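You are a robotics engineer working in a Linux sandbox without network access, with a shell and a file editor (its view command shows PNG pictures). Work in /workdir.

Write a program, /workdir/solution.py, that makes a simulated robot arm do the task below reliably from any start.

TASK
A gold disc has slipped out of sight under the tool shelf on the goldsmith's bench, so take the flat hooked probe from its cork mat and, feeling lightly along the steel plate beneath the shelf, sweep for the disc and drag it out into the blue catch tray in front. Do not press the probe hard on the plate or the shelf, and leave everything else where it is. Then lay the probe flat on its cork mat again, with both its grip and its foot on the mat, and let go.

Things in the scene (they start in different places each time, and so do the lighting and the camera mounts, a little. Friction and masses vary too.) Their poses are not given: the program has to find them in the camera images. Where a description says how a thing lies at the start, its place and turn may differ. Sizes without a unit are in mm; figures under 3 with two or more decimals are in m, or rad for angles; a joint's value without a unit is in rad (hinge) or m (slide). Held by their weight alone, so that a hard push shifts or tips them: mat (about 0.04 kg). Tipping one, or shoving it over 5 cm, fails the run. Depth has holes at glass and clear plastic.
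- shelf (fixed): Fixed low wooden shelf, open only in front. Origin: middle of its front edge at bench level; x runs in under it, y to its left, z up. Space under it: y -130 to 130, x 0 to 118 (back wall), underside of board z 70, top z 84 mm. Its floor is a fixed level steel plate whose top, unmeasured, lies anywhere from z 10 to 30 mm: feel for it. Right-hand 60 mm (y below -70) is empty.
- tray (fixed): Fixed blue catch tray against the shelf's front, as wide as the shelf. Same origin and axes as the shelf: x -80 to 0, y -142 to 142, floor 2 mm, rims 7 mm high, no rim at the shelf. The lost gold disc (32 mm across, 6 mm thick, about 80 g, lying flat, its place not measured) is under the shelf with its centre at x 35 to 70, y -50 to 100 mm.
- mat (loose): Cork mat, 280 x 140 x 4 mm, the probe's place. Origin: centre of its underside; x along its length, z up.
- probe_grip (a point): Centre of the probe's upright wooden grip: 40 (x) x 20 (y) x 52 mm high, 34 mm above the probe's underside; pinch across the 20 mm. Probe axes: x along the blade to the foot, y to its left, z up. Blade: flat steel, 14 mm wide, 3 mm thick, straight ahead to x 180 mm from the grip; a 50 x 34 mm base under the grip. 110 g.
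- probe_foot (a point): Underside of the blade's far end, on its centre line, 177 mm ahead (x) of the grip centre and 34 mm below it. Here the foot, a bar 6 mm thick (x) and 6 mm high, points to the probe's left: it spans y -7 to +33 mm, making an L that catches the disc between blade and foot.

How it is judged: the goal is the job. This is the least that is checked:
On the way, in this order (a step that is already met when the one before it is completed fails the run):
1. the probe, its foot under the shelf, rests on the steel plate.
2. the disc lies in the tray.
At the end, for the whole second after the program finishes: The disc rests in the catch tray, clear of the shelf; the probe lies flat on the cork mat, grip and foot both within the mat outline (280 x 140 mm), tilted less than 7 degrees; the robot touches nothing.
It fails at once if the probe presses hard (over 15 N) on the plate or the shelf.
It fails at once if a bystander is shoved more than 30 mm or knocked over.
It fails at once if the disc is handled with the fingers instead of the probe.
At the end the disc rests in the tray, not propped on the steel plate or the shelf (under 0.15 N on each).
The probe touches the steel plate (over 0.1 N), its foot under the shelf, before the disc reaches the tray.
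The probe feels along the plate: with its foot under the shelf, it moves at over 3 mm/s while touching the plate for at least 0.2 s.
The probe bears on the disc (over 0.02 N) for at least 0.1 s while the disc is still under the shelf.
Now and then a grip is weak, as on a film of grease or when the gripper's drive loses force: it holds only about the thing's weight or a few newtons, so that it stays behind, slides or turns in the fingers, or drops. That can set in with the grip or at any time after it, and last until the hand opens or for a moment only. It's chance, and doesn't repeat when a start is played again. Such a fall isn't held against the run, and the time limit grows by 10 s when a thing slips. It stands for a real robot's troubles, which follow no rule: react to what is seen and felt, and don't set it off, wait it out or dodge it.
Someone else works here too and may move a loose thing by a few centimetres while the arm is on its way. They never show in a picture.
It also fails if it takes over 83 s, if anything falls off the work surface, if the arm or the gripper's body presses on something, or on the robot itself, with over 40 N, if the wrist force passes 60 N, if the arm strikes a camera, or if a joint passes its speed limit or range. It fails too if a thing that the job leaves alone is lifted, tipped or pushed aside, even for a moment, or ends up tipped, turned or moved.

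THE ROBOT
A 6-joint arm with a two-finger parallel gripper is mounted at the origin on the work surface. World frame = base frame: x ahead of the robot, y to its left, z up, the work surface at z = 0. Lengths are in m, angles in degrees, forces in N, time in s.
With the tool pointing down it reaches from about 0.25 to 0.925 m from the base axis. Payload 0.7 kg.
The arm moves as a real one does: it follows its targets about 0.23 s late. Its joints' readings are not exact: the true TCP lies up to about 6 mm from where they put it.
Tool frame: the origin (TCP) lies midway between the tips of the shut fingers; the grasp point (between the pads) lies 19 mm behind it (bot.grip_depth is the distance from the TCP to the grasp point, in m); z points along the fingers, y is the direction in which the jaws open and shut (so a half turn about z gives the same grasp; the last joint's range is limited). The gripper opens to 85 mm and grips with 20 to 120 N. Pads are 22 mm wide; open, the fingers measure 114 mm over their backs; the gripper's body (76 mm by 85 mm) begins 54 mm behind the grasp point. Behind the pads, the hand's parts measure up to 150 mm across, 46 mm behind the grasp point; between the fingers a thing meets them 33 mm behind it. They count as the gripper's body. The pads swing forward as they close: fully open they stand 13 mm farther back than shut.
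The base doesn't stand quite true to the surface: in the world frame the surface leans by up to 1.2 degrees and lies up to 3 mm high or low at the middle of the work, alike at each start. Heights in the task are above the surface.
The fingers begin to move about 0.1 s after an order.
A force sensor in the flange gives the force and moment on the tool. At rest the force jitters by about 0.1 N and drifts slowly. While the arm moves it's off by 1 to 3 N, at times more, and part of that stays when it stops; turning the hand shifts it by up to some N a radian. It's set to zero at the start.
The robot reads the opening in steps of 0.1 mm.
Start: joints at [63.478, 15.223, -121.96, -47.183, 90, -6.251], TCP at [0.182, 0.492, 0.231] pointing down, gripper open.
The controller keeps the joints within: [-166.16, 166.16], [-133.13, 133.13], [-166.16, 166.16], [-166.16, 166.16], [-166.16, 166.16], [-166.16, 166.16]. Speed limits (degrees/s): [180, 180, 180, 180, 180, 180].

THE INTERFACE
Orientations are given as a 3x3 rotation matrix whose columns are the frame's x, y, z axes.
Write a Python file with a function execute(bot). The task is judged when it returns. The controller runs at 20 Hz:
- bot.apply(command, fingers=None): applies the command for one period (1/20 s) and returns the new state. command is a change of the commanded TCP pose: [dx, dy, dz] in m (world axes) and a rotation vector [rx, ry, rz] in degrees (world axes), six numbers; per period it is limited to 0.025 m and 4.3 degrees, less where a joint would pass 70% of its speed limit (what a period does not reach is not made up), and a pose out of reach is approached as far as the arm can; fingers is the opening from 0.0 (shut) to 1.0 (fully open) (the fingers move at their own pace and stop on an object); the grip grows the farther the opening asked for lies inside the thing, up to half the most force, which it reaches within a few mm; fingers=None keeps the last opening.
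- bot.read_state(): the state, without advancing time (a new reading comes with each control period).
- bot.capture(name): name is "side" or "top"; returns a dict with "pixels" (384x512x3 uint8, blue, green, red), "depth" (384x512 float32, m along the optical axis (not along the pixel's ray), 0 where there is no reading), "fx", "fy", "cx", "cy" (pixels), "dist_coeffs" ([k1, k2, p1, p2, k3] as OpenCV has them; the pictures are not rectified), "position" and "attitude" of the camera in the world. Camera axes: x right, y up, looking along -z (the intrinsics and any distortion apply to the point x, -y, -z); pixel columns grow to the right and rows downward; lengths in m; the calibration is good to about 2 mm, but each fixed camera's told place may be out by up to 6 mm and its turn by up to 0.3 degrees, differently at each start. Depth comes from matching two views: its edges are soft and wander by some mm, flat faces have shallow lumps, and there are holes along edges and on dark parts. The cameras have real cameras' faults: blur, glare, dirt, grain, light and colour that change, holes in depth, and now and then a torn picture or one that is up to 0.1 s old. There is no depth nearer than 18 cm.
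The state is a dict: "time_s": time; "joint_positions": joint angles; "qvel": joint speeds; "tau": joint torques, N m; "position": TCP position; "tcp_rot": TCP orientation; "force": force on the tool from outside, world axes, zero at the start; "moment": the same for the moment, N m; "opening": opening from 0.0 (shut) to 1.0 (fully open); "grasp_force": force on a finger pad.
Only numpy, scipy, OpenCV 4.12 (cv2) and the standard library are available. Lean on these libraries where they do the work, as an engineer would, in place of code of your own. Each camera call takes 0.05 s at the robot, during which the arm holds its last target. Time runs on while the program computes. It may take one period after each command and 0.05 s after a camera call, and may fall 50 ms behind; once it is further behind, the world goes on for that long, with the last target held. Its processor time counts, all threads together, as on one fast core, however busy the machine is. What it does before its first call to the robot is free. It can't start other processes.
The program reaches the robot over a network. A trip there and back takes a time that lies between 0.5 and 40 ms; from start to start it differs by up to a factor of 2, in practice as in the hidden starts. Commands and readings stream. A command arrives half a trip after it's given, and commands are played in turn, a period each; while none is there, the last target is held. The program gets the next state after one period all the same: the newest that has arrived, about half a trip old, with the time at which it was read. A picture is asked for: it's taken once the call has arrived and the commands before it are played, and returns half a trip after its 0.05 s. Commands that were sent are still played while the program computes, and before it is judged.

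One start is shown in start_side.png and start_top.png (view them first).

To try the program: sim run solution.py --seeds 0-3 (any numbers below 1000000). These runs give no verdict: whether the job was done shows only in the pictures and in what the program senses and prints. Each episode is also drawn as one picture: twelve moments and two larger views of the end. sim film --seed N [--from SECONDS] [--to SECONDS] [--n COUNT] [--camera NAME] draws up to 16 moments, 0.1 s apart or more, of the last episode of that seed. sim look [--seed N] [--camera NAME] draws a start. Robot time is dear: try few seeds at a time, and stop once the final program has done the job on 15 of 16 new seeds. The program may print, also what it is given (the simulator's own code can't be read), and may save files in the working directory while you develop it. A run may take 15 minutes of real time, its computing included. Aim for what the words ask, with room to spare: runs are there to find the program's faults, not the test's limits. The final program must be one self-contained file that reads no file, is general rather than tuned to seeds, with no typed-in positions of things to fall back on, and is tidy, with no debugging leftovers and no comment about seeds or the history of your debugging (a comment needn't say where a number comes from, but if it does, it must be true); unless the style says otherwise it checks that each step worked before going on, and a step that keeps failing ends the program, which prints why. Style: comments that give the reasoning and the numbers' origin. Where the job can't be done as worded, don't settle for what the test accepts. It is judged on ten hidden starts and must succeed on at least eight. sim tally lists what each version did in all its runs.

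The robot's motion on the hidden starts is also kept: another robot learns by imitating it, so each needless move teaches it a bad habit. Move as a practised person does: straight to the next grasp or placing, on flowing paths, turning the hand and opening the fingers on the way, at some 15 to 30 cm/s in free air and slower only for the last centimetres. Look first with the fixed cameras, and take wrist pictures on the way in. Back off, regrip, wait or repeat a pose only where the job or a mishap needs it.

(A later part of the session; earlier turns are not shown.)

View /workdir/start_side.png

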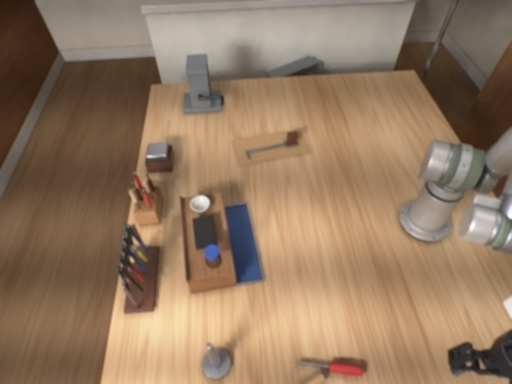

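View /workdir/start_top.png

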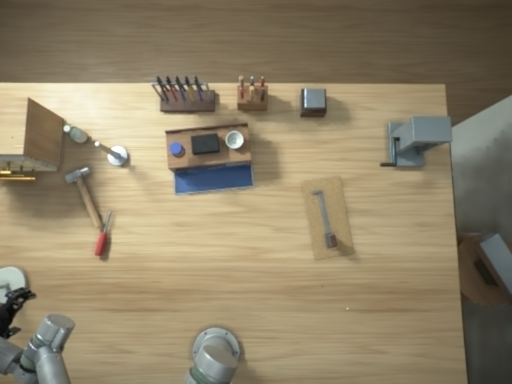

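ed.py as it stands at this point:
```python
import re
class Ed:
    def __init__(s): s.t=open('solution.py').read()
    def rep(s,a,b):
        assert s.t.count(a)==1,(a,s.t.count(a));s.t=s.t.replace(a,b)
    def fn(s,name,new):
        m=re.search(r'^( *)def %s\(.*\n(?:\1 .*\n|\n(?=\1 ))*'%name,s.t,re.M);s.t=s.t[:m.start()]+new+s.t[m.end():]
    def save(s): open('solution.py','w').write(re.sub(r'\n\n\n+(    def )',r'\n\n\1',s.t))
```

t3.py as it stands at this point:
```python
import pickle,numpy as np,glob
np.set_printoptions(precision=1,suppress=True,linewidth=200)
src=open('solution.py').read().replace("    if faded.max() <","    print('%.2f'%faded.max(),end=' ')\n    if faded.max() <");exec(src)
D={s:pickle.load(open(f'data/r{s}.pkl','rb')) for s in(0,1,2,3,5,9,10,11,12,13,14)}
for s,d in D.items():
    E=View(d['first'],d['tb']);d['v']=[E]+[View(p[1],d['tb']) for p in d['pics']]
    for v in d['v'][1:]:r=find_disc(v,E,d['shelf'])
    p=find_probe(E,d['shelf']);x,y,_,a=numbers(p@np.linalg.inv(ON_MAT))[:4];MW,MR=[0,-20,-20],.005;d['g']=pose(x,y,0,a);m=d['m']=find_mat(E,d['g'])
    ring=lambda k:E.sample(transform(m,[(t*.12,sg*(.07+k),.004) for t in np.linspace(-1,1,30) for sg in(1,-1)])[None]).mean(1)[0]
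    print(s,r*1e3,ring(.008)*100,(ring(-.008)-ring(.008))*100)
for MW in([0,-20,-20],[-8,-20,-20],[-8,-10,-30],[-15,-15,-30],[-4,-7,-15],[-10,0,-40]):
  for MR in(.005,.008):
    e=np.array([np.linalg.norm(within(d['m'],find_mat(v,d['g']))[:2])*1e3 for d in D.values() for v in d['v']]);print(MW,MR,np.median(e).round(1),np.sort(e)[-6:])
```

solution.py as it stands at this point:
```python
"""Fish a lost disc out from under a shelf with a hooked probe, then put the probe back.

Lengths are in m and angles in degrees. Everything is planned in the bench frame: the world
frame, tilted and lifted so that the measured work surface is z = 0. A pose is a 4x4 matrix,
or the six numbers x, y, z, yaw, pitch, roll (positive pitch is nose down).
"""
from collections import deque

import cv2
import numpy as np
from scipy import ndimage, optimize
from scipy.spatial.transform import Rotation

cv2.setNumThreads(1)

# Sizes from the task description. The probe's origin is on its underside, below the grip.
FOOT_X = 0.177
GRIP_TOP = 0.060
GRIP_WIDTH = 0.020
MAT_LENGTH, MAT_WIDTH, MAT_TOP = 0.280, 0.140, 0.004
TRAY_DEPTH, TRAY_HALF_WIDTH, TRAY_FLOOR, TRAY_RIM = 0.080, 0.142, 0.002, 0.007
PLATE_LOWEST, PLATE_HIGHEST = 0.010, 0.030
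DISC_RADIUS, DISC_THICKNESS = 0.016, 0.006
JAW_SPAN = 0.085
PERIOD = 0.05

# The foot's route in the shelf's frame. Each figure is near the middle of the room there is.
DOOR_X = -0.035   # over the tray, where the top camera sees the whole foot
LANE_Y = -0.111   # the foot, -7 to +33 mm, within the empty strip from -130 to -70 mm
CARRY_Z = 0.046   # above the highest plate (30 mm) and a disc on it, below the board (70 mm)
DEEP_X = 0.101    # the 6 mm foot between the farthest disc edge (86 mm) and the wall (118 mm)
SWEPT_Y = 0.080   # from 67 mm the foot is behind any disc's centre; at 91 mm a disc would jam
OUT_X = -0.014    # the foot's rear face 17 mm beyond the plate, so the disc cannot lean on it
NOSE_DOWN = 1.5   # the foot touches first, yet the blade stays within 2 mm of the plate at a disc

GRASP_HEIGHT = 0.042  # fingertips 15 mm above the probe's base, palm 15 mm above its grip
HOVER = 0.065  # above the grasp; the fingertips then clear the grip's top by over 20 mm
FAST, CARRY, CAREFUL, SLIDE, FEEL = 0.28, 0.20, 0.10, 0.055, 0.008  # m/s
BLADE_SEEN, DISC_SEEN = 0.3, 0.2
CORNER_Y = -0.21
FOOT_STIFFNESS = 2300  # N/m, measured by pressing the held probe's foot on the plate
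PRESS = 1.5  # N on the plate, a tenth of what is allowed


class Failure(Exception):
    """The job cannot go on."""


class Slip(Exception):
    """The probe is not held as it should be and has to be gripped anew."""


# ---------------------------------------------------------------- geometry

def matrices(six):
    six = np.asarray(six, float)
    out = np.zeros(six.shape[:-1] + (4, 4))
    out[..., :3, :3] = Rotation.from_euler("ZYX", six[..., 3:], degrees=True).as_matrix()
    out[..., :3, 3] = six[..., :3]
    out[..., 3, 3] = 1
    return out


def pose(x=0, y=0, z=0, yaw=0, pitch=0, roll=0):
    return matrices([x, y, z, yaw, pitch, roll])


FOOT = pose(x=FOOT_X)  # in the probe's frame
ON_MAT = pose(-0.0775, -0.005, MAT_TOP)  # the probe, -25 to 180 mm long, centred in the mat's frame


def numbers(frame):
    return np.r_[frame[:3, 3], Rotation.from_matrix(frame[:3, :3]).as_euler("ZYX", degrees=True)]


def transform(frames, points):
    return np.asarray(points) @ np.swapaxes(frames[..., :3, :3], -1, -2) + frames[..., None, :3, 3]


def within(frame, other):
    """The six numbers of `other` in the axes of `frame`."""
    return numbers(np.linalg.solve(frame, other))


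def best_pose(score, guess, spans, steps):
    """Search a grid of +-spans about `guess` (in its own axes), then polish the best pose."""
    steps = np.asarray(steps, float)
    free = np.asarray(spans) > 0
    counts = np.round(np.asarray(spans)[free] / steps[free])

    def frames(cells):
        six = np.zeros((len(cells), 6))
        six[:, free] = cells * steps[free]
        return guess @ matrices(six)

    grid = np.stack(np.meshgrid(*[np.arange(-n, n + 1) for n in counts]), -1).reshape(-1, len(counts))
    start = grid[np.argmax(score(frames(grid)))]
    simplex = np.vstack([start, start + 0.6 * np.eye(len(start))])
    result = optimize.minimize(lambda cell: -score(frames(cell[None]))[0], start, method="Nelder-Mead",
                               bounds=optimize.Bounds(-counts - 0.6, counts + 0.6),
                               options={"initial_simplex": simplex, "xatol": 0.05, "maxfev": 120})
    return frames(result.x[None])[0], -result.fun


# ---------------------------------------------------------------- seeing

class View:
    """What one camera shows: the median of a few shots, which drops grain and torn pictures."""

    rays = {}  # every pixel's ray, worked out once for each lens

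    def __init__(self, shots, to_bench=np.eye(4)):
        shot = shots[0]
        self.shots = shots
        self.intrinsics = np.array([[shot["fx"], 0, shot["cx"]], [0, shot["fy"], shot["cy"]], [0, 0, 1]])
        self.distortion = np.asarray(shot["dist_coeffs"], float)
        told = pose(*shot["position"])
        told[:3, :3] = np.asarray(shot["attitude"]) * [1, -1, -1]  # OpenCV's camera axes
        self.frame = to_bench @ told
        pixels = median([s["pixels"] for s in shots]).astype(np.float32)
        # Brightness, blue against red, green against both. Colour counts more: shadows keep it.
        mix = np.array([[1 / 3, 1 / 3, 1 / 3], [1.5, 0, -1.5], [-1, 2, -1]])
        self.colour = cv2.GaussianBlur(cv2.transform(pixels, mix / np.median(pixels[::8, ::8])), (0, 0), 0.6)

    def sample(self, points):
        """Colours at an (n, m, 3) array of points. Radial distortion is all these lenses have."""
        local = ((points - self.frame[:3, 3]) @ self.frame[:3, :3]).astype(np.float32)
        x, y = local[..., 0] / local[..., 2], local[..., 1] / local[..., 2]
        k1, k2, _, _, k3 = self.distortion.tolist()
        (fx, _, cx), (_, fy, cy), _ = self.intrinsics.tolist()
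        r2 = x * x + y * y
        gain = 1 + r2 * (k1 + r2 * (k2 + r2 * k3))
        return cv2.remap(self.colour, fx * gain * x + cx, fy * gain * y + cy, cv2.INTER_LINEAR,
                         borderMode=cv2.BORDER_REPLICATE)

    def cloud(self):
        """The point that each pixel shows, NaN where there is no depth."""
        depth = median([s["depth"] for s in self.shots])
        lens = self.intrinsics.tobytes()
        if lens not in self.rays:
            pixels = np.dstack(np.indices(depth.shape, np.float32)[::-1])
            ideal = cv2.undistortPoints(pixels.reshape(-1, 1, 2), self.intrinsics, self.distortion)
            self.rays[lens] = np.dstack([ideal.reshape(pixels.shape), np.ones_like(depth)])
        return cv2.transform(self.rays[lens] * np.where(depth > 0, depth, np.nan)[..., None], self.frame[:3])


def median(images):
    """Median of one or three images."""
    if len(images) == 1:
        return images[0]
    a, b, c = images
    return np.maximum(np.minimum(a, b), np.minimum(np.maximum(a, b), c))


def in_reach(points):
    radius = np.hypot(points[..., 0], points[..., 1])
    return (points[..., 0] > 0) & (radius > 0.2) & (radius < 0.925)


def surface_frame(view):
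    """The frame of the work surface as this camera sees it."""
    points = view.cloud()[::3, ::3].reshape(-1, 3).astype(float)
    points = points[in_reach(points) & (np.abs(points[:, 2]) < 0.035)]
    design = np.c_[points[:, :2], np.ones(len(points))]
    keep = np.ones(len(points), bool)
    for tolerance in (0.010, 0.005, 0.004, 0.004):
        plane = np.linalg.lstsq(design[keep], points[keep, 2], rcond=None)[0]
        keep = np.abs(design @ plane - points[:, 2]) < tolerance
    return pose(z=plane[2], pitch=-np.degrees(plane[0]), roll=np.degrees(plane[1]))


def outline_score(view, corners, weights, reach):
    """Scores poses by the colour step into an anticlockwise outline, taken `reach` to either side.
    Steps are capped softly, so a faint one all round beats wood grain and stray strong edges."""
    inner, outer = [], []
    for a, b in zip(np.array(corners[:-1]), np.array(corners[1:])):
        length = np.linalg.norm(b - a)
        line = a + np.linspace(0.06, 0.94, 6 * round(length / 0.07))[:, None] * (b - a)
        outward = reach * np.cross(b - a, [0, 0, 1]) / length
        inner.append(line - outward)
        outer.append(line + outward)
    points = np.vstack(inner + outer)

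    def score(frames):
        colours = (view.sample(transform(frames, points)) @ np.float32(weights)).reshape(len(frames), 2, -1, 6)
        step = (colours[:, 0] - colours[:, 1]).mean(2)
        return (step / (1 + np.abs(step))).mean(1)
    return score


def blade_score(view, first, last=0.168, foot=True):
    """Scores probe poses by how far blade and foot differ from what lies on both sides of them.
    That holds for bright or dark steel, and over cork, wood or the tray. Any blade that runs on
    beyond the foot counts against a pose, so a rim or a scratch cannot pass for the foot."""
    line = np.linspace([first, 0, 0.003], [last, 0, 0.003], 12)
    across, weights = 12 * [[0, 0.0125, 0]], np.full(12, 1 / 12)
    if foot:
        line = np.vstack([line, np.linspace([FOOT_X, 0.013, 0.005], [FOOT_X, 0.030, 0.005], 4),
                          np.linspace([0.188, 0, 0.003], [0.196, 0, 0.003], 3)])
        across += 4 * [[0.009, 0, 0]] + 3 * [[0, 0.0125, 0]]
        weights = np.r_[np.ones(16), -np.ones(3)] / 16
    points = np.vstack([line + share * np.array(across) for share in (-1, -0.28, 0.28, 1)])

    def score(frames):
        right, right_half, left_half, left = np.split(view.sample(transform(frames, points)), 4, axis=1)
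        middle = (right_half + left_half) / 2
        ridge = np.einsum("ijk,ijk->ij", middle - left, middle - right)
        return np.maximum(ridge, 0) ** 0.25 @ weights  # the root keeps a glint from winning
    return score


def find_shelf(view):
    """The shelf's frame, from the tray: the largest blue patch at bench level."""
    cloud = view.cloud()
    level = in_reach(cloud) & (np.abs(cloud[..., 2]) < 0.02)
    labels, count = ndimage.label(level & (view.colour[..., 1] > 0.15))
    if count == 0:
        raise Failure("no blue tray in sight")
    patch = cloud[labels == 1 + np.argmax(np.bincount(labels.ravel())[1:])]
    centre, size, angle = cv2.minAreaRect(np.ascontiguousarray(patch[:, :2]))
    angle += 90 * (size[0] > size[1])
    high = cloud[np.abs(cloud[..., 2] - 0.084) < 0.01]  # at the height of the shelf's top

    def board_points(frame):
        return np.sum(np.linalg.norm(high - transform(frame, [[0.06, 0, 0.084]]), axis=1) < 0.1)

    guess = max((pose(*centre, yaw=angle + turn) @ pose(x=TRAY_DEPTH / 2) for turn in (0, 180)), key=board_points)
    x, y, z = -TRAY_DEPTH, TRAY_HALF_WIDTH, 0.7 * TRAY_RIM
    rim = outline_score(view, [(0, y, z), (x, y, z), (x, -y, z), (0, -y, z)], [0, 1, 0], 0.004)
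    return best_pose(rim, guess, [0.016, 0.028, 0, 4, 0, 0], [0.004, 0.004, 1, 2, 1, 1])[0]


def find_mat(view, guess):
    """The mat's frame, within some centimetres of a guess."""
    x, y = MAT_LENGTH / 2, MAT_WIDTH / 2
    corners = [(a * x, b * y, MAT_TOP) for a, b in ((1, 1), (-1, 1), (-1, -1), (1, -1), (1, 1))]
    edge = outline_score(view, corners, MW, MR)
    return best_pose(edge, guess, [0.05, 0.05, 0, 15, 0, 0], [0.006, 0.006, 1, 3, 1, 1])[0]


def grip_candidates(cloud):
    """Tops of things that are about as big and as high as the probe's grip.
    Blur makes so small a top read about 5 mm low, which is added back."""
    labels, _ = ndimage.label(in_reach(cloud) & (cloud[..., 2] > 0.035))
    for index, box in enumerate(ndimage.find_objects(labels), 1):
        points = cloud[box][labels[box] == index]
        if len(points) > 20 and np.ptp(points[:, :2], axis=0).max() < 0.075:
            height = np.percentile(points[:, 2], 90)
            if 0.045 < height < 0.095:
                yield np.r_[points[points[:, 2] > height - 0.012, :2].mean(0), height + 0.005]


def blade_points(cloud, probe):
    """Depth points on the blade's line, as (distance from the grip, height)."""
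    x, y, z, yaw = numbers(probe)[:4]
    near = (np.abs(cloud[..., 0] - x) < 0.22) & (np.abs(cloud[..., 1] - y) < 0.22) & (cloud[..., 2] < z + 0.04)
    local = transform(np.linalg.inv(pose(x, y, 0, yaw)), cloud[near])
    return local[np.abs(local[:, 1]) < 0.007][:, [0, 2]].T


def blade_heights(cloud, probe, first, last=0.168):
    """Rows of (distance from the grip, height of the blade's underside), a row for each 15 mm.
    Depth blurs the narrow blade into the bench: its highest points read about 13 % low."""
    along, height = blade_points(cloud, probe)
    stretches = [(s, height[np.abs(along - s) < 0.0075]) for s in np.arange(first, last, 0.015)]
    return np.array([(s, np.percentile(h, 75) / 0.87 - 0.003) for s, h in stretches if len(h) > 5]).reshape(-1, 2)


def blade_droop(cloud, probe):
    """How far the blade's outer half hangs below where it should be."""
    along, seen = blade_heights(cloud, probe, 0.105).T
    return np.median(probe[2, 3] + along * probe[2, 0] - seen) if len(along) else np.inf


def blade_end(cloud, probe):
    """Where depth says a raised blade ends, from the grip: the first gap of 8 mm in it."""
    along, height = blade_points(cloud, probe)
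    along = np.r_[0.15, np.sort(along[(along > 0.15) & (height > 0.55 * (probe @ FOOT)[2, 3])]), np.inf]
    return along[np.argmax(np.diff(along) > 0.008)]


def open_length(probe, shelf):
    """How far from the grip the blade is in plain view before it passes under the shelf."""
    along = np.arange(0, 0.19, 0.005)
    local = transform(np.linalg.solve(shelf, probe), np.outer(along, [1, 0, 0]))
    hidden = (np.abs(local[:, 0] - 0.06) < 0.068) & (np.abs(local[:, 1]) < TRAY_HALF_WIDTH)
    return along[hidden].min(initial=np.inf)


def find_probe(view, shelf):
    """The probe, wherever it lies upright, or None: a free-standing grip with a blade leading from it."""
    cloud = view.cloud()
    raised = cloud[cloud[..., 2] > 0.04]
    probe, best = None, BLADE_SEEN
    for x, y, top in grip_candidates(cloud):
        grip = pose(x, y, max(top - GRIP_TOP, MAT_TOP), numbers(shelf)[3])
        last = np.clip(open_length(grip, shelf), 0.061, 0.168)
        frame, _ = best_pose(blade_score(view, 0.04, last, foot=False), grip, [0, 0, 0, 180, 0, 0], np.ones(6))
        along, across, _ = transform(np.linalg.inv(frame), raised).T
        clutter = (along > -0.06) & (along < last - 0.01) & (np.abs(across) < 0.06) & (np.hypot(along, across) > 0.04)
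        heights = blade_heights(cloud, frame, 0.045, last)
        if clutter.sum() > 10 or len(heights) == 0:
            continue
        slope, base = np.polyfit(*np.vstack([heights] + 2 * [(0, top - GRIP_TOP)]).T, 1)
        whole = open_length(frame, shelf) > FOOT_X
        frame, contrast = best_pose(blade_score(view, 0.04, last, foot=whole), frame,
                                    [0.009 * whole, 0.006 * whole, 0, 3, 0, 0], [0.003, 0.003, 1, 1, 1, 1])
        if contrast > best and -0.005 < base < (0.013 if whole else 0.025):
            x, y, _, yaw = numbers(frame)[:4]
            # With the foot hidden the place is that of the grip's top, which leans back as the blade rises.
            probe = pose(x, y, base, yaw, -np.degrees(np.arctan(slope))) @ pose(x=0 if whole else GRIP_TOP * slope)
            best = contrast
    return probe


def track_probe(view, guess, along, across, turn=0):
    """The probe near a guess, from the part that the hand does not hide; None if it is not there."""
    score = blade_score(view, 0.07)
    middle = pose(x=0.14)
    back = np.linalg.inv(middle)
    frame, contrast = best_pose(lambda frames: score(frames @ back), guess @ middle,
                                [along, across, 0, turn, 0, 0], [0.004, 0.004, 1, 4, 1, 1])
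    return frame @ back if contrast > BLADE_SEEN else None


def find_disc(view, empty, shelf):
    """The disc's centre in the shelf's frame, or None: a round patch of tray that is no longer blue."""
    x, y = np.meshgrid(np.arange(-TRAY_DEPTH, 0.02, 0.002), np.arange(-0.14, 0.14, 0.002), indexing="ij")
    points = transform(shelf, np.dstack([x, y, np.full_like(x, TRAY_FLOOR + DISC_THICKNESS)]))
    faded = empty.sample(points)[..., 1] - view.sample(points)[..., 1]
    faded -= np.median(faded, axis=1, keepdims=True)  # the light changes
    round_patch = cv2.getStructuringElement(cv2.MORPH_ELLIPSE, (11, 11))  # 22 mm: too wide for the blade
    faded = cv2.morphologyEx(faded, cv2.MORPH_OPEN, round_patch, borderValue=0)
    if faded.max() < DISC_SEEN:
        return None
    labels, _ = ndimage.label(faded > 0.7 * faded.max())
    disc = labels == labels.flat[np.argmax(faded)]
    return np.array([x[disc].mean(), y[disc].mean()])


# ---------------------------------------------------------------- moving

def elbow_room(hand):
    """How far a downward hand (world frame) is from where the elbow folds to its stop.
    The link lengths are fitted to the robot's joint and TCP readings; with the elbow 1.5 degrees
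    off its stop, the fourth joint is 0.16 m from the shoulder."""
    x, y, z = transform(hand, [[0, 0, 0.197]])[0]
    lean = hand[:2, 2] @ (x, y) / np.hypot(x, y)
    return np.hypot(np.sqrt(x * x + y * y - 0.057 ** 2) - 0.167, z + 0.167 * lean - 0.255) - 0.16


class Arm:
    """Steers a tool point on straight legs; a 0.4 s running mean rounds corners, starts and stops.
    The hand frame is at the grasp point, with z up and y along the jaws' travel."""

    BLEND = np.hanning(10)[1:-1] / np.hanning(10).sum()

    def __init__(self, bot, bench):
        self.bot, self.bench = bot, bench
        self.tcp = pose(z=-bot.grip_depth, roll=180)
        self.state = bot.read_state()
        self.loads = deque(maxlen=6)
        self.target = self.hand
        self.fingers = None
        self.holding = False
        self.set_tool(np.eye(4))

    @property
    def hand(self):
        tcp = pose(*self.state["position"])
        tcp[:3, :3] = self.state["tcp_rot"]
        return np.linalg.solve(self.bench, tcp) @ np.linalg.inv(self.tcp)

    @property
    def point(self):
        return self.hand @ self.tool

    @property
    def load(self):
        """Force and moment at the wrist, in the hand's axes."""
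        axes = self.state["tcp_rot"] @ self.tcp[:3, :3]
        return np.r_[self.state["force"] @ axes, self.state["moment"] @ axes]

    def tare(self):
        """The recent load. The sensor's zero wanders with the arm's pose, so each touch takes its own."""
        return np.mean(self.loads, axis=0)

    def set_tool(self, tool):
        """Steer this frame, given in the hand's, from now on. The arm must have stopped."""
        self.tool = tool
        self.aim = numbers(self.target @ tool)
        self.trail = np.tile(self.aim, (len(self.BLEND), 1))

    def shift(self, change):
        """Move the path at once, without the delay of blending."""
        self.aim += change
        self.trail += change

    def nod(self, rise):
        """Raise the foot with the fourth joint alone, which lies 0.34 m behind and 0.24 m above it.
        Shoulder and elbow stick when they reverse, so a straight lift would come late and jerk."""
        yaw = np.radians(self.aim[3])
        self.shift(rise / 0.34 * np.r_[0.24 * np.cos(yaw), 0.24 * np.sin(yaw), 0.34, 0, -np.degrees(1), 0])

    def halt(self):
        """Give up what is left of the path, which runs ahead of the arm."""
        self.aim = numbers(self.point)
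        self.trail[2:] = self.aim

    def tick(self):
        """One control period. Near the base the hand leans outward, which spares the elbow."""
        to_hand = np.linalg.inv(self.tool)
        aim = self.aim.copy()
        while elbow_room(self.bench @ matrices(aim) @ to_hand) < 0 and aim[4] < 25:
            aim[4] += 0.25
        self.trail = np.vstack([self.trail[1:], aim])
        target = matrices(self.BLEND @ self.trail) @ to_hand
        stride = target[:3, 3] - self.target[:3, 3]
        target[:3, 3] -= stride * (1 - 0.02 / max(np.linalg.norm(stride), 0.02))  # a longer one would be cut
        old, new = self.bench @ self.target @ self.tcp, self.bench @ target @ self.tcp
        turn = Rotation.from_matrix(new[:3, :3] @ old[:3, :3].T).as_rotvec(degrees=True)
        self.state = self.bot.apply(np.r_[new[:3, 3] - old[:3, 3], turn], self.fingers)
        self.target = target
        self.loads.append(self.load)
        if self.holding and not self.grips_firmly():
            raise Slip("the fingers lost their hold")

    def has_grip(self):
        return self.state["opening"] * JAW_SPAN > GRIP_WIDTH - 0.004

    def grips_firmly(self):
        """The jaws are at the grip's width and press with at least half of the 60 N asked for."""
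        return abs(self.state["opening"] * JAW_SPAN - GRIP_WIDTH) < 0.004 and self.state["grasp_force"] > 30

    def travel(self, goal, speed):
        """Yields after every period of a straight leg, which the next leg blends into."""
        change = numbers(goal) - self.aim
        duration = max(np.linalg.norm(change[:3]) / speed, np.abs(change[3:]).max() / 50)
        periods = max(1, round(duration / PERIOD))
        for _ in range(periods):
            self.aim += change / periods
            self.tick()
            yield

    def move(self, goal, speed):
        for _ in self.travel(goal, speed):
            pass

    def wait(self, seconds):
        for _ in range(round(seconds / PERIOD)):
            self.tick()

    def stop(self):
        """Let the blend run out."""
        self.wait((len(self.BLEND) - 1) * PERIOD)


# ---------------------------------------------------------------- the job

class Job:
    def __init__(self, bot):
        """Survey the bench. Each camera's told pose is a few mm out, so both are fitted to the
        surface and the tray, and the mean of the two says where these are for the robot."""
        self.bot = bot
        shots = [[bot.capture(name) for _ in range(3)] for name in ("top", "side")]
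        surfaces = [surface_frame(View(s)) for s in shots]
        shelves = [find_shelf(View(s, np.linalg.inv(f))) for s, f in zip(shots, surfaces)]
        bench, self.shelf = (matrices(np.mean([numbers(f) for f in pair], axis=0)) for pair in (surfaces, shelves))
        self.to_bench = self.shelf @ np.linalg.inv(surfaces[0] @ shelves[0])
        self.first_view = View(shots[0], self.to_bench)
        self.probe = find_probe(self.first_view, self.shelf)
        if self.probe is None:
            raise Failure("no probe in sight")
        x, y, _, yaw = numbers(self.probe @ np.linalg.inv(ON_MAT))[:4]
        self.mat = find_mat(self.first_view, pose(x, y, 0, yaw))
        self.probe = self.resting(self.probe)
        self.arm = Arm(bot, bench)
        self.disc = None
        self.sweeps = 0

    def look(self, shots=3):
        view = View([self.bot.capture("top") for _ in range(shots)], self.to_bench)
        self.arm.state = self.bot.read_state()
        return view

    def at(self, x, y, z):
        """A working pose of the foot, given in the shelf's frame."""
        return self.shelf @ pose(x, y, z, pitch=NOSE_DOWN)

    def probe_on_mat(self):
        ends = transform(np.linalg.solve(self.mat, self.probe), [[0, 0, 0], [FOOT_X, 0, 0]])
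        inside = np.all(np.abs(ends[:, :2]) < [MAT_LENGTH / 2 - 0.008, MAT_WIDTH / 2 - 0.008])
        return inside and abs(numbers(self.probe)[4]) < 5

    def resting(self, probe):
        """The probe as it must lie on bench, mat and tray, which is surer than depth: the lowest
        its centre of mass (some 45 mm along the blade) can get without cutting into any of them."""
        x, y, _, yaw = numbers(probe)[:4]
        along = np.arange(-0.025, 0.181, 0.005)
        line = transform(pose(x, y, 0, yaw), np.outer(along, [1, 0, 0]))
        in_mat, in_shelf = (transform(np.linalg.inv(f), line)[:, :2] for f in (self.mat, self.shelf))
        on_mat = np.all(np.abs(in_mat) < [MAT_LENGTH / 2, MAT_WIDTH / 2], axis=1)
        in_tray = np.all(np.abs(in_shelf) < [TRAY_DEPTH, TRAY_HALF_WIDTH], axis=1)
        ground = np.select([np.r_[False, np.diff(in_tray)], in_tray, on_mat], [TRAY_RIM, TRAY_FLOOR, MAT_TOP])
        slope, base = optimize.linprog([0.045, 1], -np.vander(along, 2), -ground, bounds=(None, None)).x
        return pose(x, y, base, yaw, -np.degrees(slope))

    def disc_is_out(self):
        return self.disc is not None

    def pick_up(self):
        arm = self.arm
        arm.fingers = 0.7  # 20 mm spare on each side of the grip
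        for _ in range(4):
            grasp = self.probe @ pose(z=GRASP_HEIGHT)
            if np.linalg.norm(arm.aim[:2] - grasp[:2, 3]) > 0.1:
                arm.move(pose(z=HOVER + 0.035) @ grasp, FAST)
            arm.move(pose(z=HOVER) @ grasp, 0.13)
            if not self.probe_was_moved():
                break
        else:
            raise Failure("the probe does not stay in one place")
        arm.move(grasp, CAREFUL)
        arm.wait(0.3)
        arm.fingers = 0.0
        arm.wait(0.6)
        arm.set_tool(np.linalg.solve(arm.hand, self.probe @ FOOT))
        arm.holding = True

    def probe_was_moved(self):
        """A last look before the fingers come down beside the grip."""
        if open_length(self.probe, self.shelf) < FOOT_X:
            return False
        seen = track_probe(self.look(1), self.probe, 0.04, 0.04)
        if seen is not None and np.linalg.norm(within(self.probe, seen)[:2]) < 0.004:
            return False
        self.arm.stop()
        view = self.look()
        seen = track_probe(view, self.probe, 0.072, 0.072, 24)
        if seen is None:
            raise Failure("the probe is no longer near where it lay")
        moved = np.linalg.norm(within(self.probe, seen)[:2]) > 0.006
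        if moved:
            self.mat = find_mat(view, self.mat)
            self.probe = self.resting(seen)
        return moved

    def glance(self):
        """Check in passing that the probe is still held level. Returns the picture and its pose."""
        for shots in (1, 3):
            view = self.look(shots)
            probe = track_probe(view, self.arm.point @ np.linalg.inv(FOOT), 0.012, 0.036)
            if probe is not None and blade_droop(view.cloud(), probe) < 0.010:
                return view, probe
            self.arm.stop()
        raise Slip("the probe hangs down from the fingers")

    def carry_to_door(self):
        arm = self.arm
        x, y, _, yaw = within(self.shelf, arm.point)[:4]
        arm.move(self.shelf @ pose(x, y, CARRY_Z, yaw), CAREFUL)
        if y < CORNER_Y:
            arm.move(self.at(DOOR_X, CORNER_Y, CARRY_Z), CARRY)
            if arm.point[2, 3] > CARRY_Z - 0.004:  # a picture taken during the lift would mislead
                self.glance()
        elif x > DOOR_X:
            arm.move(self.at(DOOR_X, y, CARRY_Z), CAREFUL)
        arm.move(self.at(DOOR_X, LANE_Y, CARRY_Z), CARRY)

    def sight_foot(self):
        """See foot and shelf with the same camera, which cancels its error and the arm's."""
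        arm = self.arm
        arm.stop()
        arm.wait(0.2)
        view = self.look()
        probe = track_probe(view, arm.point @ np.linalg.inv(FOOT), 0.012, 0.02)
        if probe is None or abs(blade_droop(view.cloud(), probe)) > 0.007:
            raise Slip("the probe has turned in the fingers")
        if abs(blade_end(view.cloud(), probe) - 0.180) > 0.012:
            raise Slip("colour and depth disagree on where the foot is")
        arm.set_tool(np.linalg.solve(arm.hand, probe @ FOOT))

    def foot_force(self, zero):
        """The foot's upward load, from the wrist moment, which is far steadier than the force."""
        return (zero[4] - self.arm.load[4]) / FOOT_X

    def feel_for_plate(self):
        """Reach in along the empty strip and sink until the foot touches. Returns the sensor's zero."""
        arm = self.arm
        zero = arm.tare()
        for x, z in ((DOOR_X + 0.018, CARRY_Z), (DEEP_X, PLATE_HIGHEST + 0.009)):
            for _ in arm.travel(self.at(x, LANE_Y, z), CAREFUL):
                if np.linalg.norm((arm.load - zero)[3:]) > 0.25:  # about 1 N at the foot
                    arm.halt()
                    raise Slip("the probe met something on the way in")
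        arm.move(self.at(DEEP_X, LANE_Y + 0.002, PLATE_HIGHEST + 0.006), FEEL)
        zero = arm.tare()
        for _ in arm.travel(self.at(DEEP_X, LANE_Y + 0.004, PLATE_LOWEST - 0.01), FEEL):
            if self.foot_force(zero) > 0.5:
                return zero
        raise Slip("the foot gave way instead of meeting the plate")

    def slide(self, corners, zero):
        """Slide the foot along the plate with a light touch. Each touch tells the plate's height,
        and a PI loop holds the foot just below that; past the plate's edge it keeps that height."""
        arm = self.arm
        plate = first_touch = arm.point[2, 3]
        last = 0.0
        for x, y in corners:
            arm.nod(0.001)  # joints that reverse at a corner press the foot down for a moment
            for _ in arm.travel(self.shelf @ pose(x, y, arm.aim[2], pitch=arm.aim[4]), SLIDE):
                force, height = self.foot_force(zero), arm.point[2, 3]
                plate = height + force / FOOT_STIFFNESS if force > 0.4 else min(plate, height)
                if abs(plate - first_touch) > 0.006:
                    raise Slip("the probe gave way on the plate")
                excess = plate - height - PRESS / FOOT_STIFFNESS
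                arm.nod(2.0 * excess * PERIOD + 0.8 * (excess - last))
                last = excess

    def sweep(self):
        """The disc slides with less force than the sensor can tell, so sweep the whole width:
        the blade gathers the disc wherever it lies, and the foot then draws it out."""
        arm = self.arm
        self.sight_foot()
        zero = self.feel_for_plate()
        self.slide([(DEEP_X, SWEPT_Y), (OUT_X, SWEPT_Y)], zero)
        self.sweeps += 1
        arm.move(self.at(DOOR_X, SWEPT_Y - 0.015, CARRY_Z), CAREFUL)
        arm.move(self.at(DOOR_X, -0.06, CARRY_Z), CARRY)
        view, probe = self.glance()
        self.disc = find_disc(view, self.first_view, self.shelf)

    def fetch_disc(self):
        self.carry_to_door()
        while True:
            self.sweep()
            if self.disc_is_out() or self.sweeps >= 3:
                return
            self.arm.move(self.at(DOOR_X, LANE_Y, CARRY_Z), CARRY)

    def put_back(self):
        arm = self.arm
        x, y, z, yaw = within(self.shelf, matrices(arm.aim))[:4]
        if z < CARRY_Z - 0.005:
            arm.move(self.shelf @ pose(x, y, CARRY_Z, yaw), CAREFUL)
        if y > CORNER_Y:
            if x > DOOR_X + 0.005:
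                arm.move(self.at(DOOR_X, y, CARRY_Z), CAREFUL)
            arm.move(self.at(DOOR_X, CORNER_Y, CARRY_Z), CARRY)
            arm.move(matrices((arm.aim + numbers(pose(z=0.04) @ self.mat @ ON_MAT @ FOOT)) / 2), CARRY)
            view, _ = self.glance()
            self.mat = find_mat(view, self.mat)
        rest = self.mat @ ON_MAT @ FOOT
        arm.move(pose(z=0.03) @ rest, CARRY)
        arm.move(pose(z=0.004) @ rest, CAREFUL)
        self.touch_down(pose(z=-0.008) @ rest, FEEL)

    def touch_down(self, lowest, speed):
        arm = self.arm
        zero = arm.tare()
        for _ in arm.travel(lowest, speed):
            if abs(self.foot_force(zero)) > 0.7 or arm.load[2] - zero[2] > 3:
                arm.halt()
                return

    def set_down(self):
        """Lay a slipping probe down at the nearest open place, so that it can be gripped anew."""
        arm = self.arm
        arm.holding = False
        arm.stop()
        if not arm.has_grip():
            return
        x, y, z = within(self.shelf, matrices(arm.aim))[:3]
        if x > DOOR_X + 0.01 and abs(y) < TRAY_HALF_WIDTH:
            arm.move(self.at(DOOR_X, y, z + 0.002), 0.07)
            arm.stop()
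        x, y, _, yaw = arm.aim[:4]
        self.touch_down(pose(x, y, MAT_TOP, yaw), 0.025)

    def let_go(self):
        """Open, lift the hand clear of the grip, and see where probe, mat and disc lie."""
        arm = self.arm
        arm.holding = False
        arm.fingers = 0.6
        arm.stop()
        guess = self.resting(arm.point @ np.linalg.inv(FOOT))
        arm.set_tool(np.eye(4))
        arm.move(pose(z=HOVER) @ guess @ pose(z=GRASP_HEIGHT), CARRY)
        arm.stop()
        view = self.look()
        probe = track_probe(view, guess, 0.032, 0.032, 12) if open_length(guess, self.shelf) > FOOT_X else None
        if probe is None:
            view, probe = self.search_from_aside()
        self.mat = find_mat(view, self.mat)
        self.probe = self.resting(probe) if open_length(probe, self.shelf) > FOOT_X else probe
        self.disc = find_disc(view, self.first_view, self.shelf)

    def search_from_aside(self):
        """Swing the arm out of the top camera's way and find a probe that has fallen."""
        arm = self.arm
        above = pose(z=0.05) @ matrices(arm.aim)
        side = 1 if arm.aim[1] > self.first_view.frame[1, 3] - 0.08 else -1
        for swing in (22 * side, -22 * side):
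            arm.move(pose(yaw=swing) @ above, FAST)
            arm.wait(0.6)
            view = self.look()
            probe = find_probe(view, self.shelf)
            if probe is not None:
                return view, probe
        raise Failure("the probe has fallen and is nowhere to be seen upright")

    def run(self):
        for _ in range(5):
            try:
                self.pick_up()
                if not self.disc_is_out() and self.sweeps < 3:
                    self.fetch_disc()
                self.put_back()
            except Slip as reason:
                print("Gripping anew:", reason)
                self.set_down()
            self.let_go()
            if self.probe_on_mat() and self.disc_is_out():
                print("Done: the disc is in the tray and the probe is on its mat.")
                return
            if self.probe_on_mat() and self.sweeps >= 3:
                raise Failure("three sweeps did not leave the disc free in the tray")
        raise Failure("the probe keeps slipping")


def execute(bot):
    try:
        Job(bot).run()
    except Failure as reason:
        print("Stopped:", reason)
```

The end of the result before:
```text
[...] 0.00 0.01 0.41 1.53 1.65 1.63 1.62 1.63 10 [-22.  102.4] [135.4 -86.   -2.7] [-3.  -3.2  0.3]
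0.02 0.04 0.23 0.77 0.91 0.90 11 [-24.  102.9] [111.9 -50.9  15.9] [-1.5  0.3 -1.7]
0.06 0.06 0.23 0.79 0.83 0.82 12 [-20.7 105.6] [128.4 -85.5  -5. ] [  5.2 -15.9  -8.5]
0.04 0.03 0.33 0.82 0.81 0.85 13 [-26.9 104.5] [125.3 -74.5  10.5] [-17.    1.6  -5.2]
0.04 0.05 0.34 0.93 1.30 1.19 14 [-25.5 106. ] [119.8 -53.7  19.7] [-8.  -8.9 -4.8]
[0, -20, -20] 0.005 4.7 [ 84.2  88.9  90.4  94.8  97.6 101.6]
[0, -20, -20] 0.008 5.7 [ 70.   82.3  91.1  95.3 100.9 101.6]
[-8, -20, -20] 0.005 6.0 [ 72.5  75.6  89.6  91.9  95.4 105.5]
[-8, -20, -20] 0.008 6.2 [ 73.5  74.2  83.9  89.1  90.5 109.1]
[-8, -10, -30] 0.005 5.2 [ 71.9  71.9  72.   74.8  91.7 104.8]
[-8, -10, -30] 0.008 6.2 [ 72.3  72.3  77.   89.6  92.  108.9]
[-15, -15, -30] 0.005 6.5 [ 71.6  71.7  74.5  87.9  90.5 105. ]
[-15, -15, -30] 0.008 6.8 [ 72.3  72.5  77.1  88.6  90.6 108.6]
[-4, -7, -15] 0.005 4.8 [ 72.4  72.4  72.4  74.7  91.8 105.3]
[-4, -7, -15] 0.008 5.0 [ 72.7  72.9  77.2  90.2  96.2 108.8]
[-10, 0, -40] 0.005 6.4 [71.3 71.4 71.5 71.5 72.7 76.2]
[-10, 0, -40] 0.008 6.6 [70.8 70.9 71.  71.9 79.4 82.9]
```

```bash
cd /workdir; python3 - <<'E'
from ed import Ed
e=Ed()
e.rep("def find_disc(view, empty, shelf)","def find_disc(view, empty, shelf, probe)")
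e.rep("    round_patch = cv2","""    across = transform(np.linalg.inv(probe), points)[..., 1]
    faded[(across > -0.025) & (across < 0.05)] = 0  # the strip that blade and foot may cover
    round_patch = cv2""")
e.rep("# 22 mm: too wide for the blade","# 22 mm, which fits into the disc")
e.rep("self.glance()\n        self.disc = find_disc(view, self.first_view, self.shelf)","self.glance()\n        self.disc = find_disc(view, self.first_view, self.shelf, probe)")
e.rep("self.disc = find_disc(view, self.first_view, self.shelf)","self.disc = find_disc(view, self.first_view, self.shelf, self.probe)")
e.rep('''    def sample(self, points):
        """Colours at an (n, m, 3) array of points. Radial distortion is all these lenses have."""''','''    def sample(self, points, image=None):
        """Colours, or another image's values, at (n, m, 3) points. These lenses distort only radially."""
        image = self.colour if image is None else image''')
e.rep("cv2.remap(self.colour,","cv2.remap(image,")
e.fn('outline_score','''def outline_steps(view, image, corners, reach):
    """A function that gives, for many poses of an anticlockwise outline, the image's step into it,
    taken `reach` to either side and averaged over 70 mm stretches so that wood grain cancels."""
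    inner, outer = [], []
    for a, b in zip(np.array(corners[:-1]), np.array(corners[1:])):
        length = np.linalg.norm(b - a)
        line = a + np.linspace(0.06, 0.94, 6 * round(length / 0.07))[:, None] * (b - a)
        outward = reach * np.cross(b - a, [0, 0, 1]) / length
        inner.append(line - outward)
        outer.append(line + outward)
    points = np.vstack(inner + outer)

    def steps(frames):
        values = view.sample(transform(frames, points), image).reshape(len(frames), 2, len(points) // 12, 6, -1)
        return np.nansum(values[:, 0] - values[:, 1], axis=2) / 6
    return steps
''')
e.rep("outline_score(view, [(0, y, z), (x, y, z), (x, -y, z), (0, -y, z)], [0, 1, 0], 0.004)\n    return best_pose(rim,","outline_steps(view, view.colour, [(0, y, z), (x, y, z), (x, -y, z), (0, -y, z)], 0.004)\n    return best_pose(lambda frames: np.arcsinh(rim(frames)[..., 1]).mean(1),\n                    ")
e.fn('find_mat','''def find_mat(view, guess):
    """The mat's frame, within some centimetres of a guess. Cork can look much like the bench and is
    only 4 mm thick, so two faint cues are added: a colour step that is alike all round, and height."""
    height = view.cloud()[..., 2]
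    covered = ndimage.maximum_filter(~(height < 0.015), 5)
    x, y = MAT_LENGTH / 2, MAT_WIDTH / 2
    corners = [(a * x, b * y, MAT_TOP) for a, b in ((1, 1), (-1, 1), (-1, -1), (1, -1), (1, 1))]
    tint = outline_steps(view, np.where(covered[..., None], np.nan, view.colour), corners, 0.005)
    rise = outline_steps(view, cv2.GaussianBlur(np.where(covered, np.nan, height), (5, 5), 2), corners, 0.011)

    def score(frames):
        step = tint(frames)
        step /= 0.06 + np.linalg.norm(step, axis=-1, keepdims=True)  # a strong stray edge counts no more
        return np.linalg.norm(step.mean(1), axis=-1) + MW * rise(frames).mean((1, 2)) / MAT_TOP

    return best_pose(score, guess, [0.049, 0.049, 0, 12, 0, 0], [0.007, 0.007, 1, 4, 1, 1])[0]
''')
e.save()
E
cat > t3.py <<'E'
import pickle,numpy as np,time
np.set_printoptions(precision=1,suppress=True,linewidth=200)
src=open('solution.py').read().replace("    if faded.max() <","    print('%.2f'%faded.max(),end=' ')\n    if faded.max() <");exec(src)
D={s:pickle.load(open(f'data/r{s}.pkl','rb')) for s in(0,1,2,3,5,9,10,11,12,13,14)}
for s,d in D.items():
    E=View(d['first'],d['tb']);d['v']=[E]+[View(p[1],d['tb']) for p in d['pics']]
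    for v,p in zip(d['v'][1:],d['pics']):r=find_disc(v,E,d['shelf'],p[2])
    p=find_probe(E,d['shelf']);x,y,_,a=numbers(p@np.linalg.inv(ON_MAT))[:4];MW=.6;d['g']=pose(x,y,0,a);t=time.time();m=d['m']=find_mat(E,d['g'])
    print(s,r*1e3,numbers(m)[[0,1,3]]*[1e3,1e3,1],within(d['shelf'],find_shelf(E))[[0,1,3]]*[1e3,1e3,1])
for MW in(0,.3,.6,1,10):
    t=time.time();e=np.array([np.linalg.norm(within(d['m'],find_mat(v,d['g']))[:2])*1e3 for d in D.values() for v in d['v']]);print(MW,np.median(e).round(1),np.sort(e)[-6:],(time.time()-t)/len(e))
E
OMP_NUM_THREADS=1 python3 t3.py
```

```text
0.01 0.01 0.01 0.86 0.94 0.92 0 [-22.9 104.1] [ 466.9 -364.9   -3.1] [ 0.3 -0.2 -0.2]
0.02 0.02 0.00 0.64 0.61 0.70 1 [-33.  107.9] [ 467.3 -315.    -6. ] [ 0.2 -0.5 -0.1]
0.03 0.04 0.01 1.79 1.76 1.70 2 [-25.  100.9] [ 552.  -273.4    1.5] [-0.  -0.4 -0.6]
0.01 0.01 0.01 0.01 0.01 1.38 1.35 1.38 1.34 3 [-24.5 101.1] [ 471.3 -412.4   -5.3] [ 0.   0.3 -0. ]
0.04 0.10 0.05 0.50 0.46 0.57 5 [-23. 106.] [ 474.  -358.4    6.2] [ 0.2 -0.2 -0.1]
0.05 0.03 0.01 1.24 1.27 1.28 9 [-37.  102.1] [ 559.  -297.9    8.2] [-0. -0.  0.]
0.00 0.01 0.00 1.53 1.65 1.63 1.62 1.63 10 [-22.  102.4] [ 482.2 -235.6   10.4] [-0.2 -0.   0. ]
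0.02 0.04 0.01 0.77 0.91 0.90 11 [-24.  102.9] [ 509.2 -400.2  -13.5] [-0.   0.1  0. ]
0.06 0.06 0.01 0.79 0.83 0.82 12 [-20.7 105.6] [ 507.8 -211.    -8.5] [ 0.1  0.8 -0. ]
0.04 0.03 0.00 0.82 0.81 0.85 13 [-26.9 104.5] [ 457.2 -352.3    9.4] [0.2 0.3 0.1]
0.04 0.05 0.02 0.93 1.30 1.19 14 [-25.5 106. ] [ 432.9 -311.   -10.7] [ 0.  -0.3  0. ]
0 1.7 [10.  11.1 18.  33.8 41.8 69.4] 0.03953749668307421
0.3 1.3 [ 6.5  7.   7.5  8.1  9.1 10.9] 0.040814542188877014
0.6 1.6 [ 6.4  7.   7.9  8.7  8.8 10.1] 0.04173264561629877
1 2.0 [5.6 5.7 7.4 7.5 8.1 8.6] 0.04173480592122892
10 3.4 [11.6 14.3 18.4 25.  48.8 49.9] 0.04718976776774337
```

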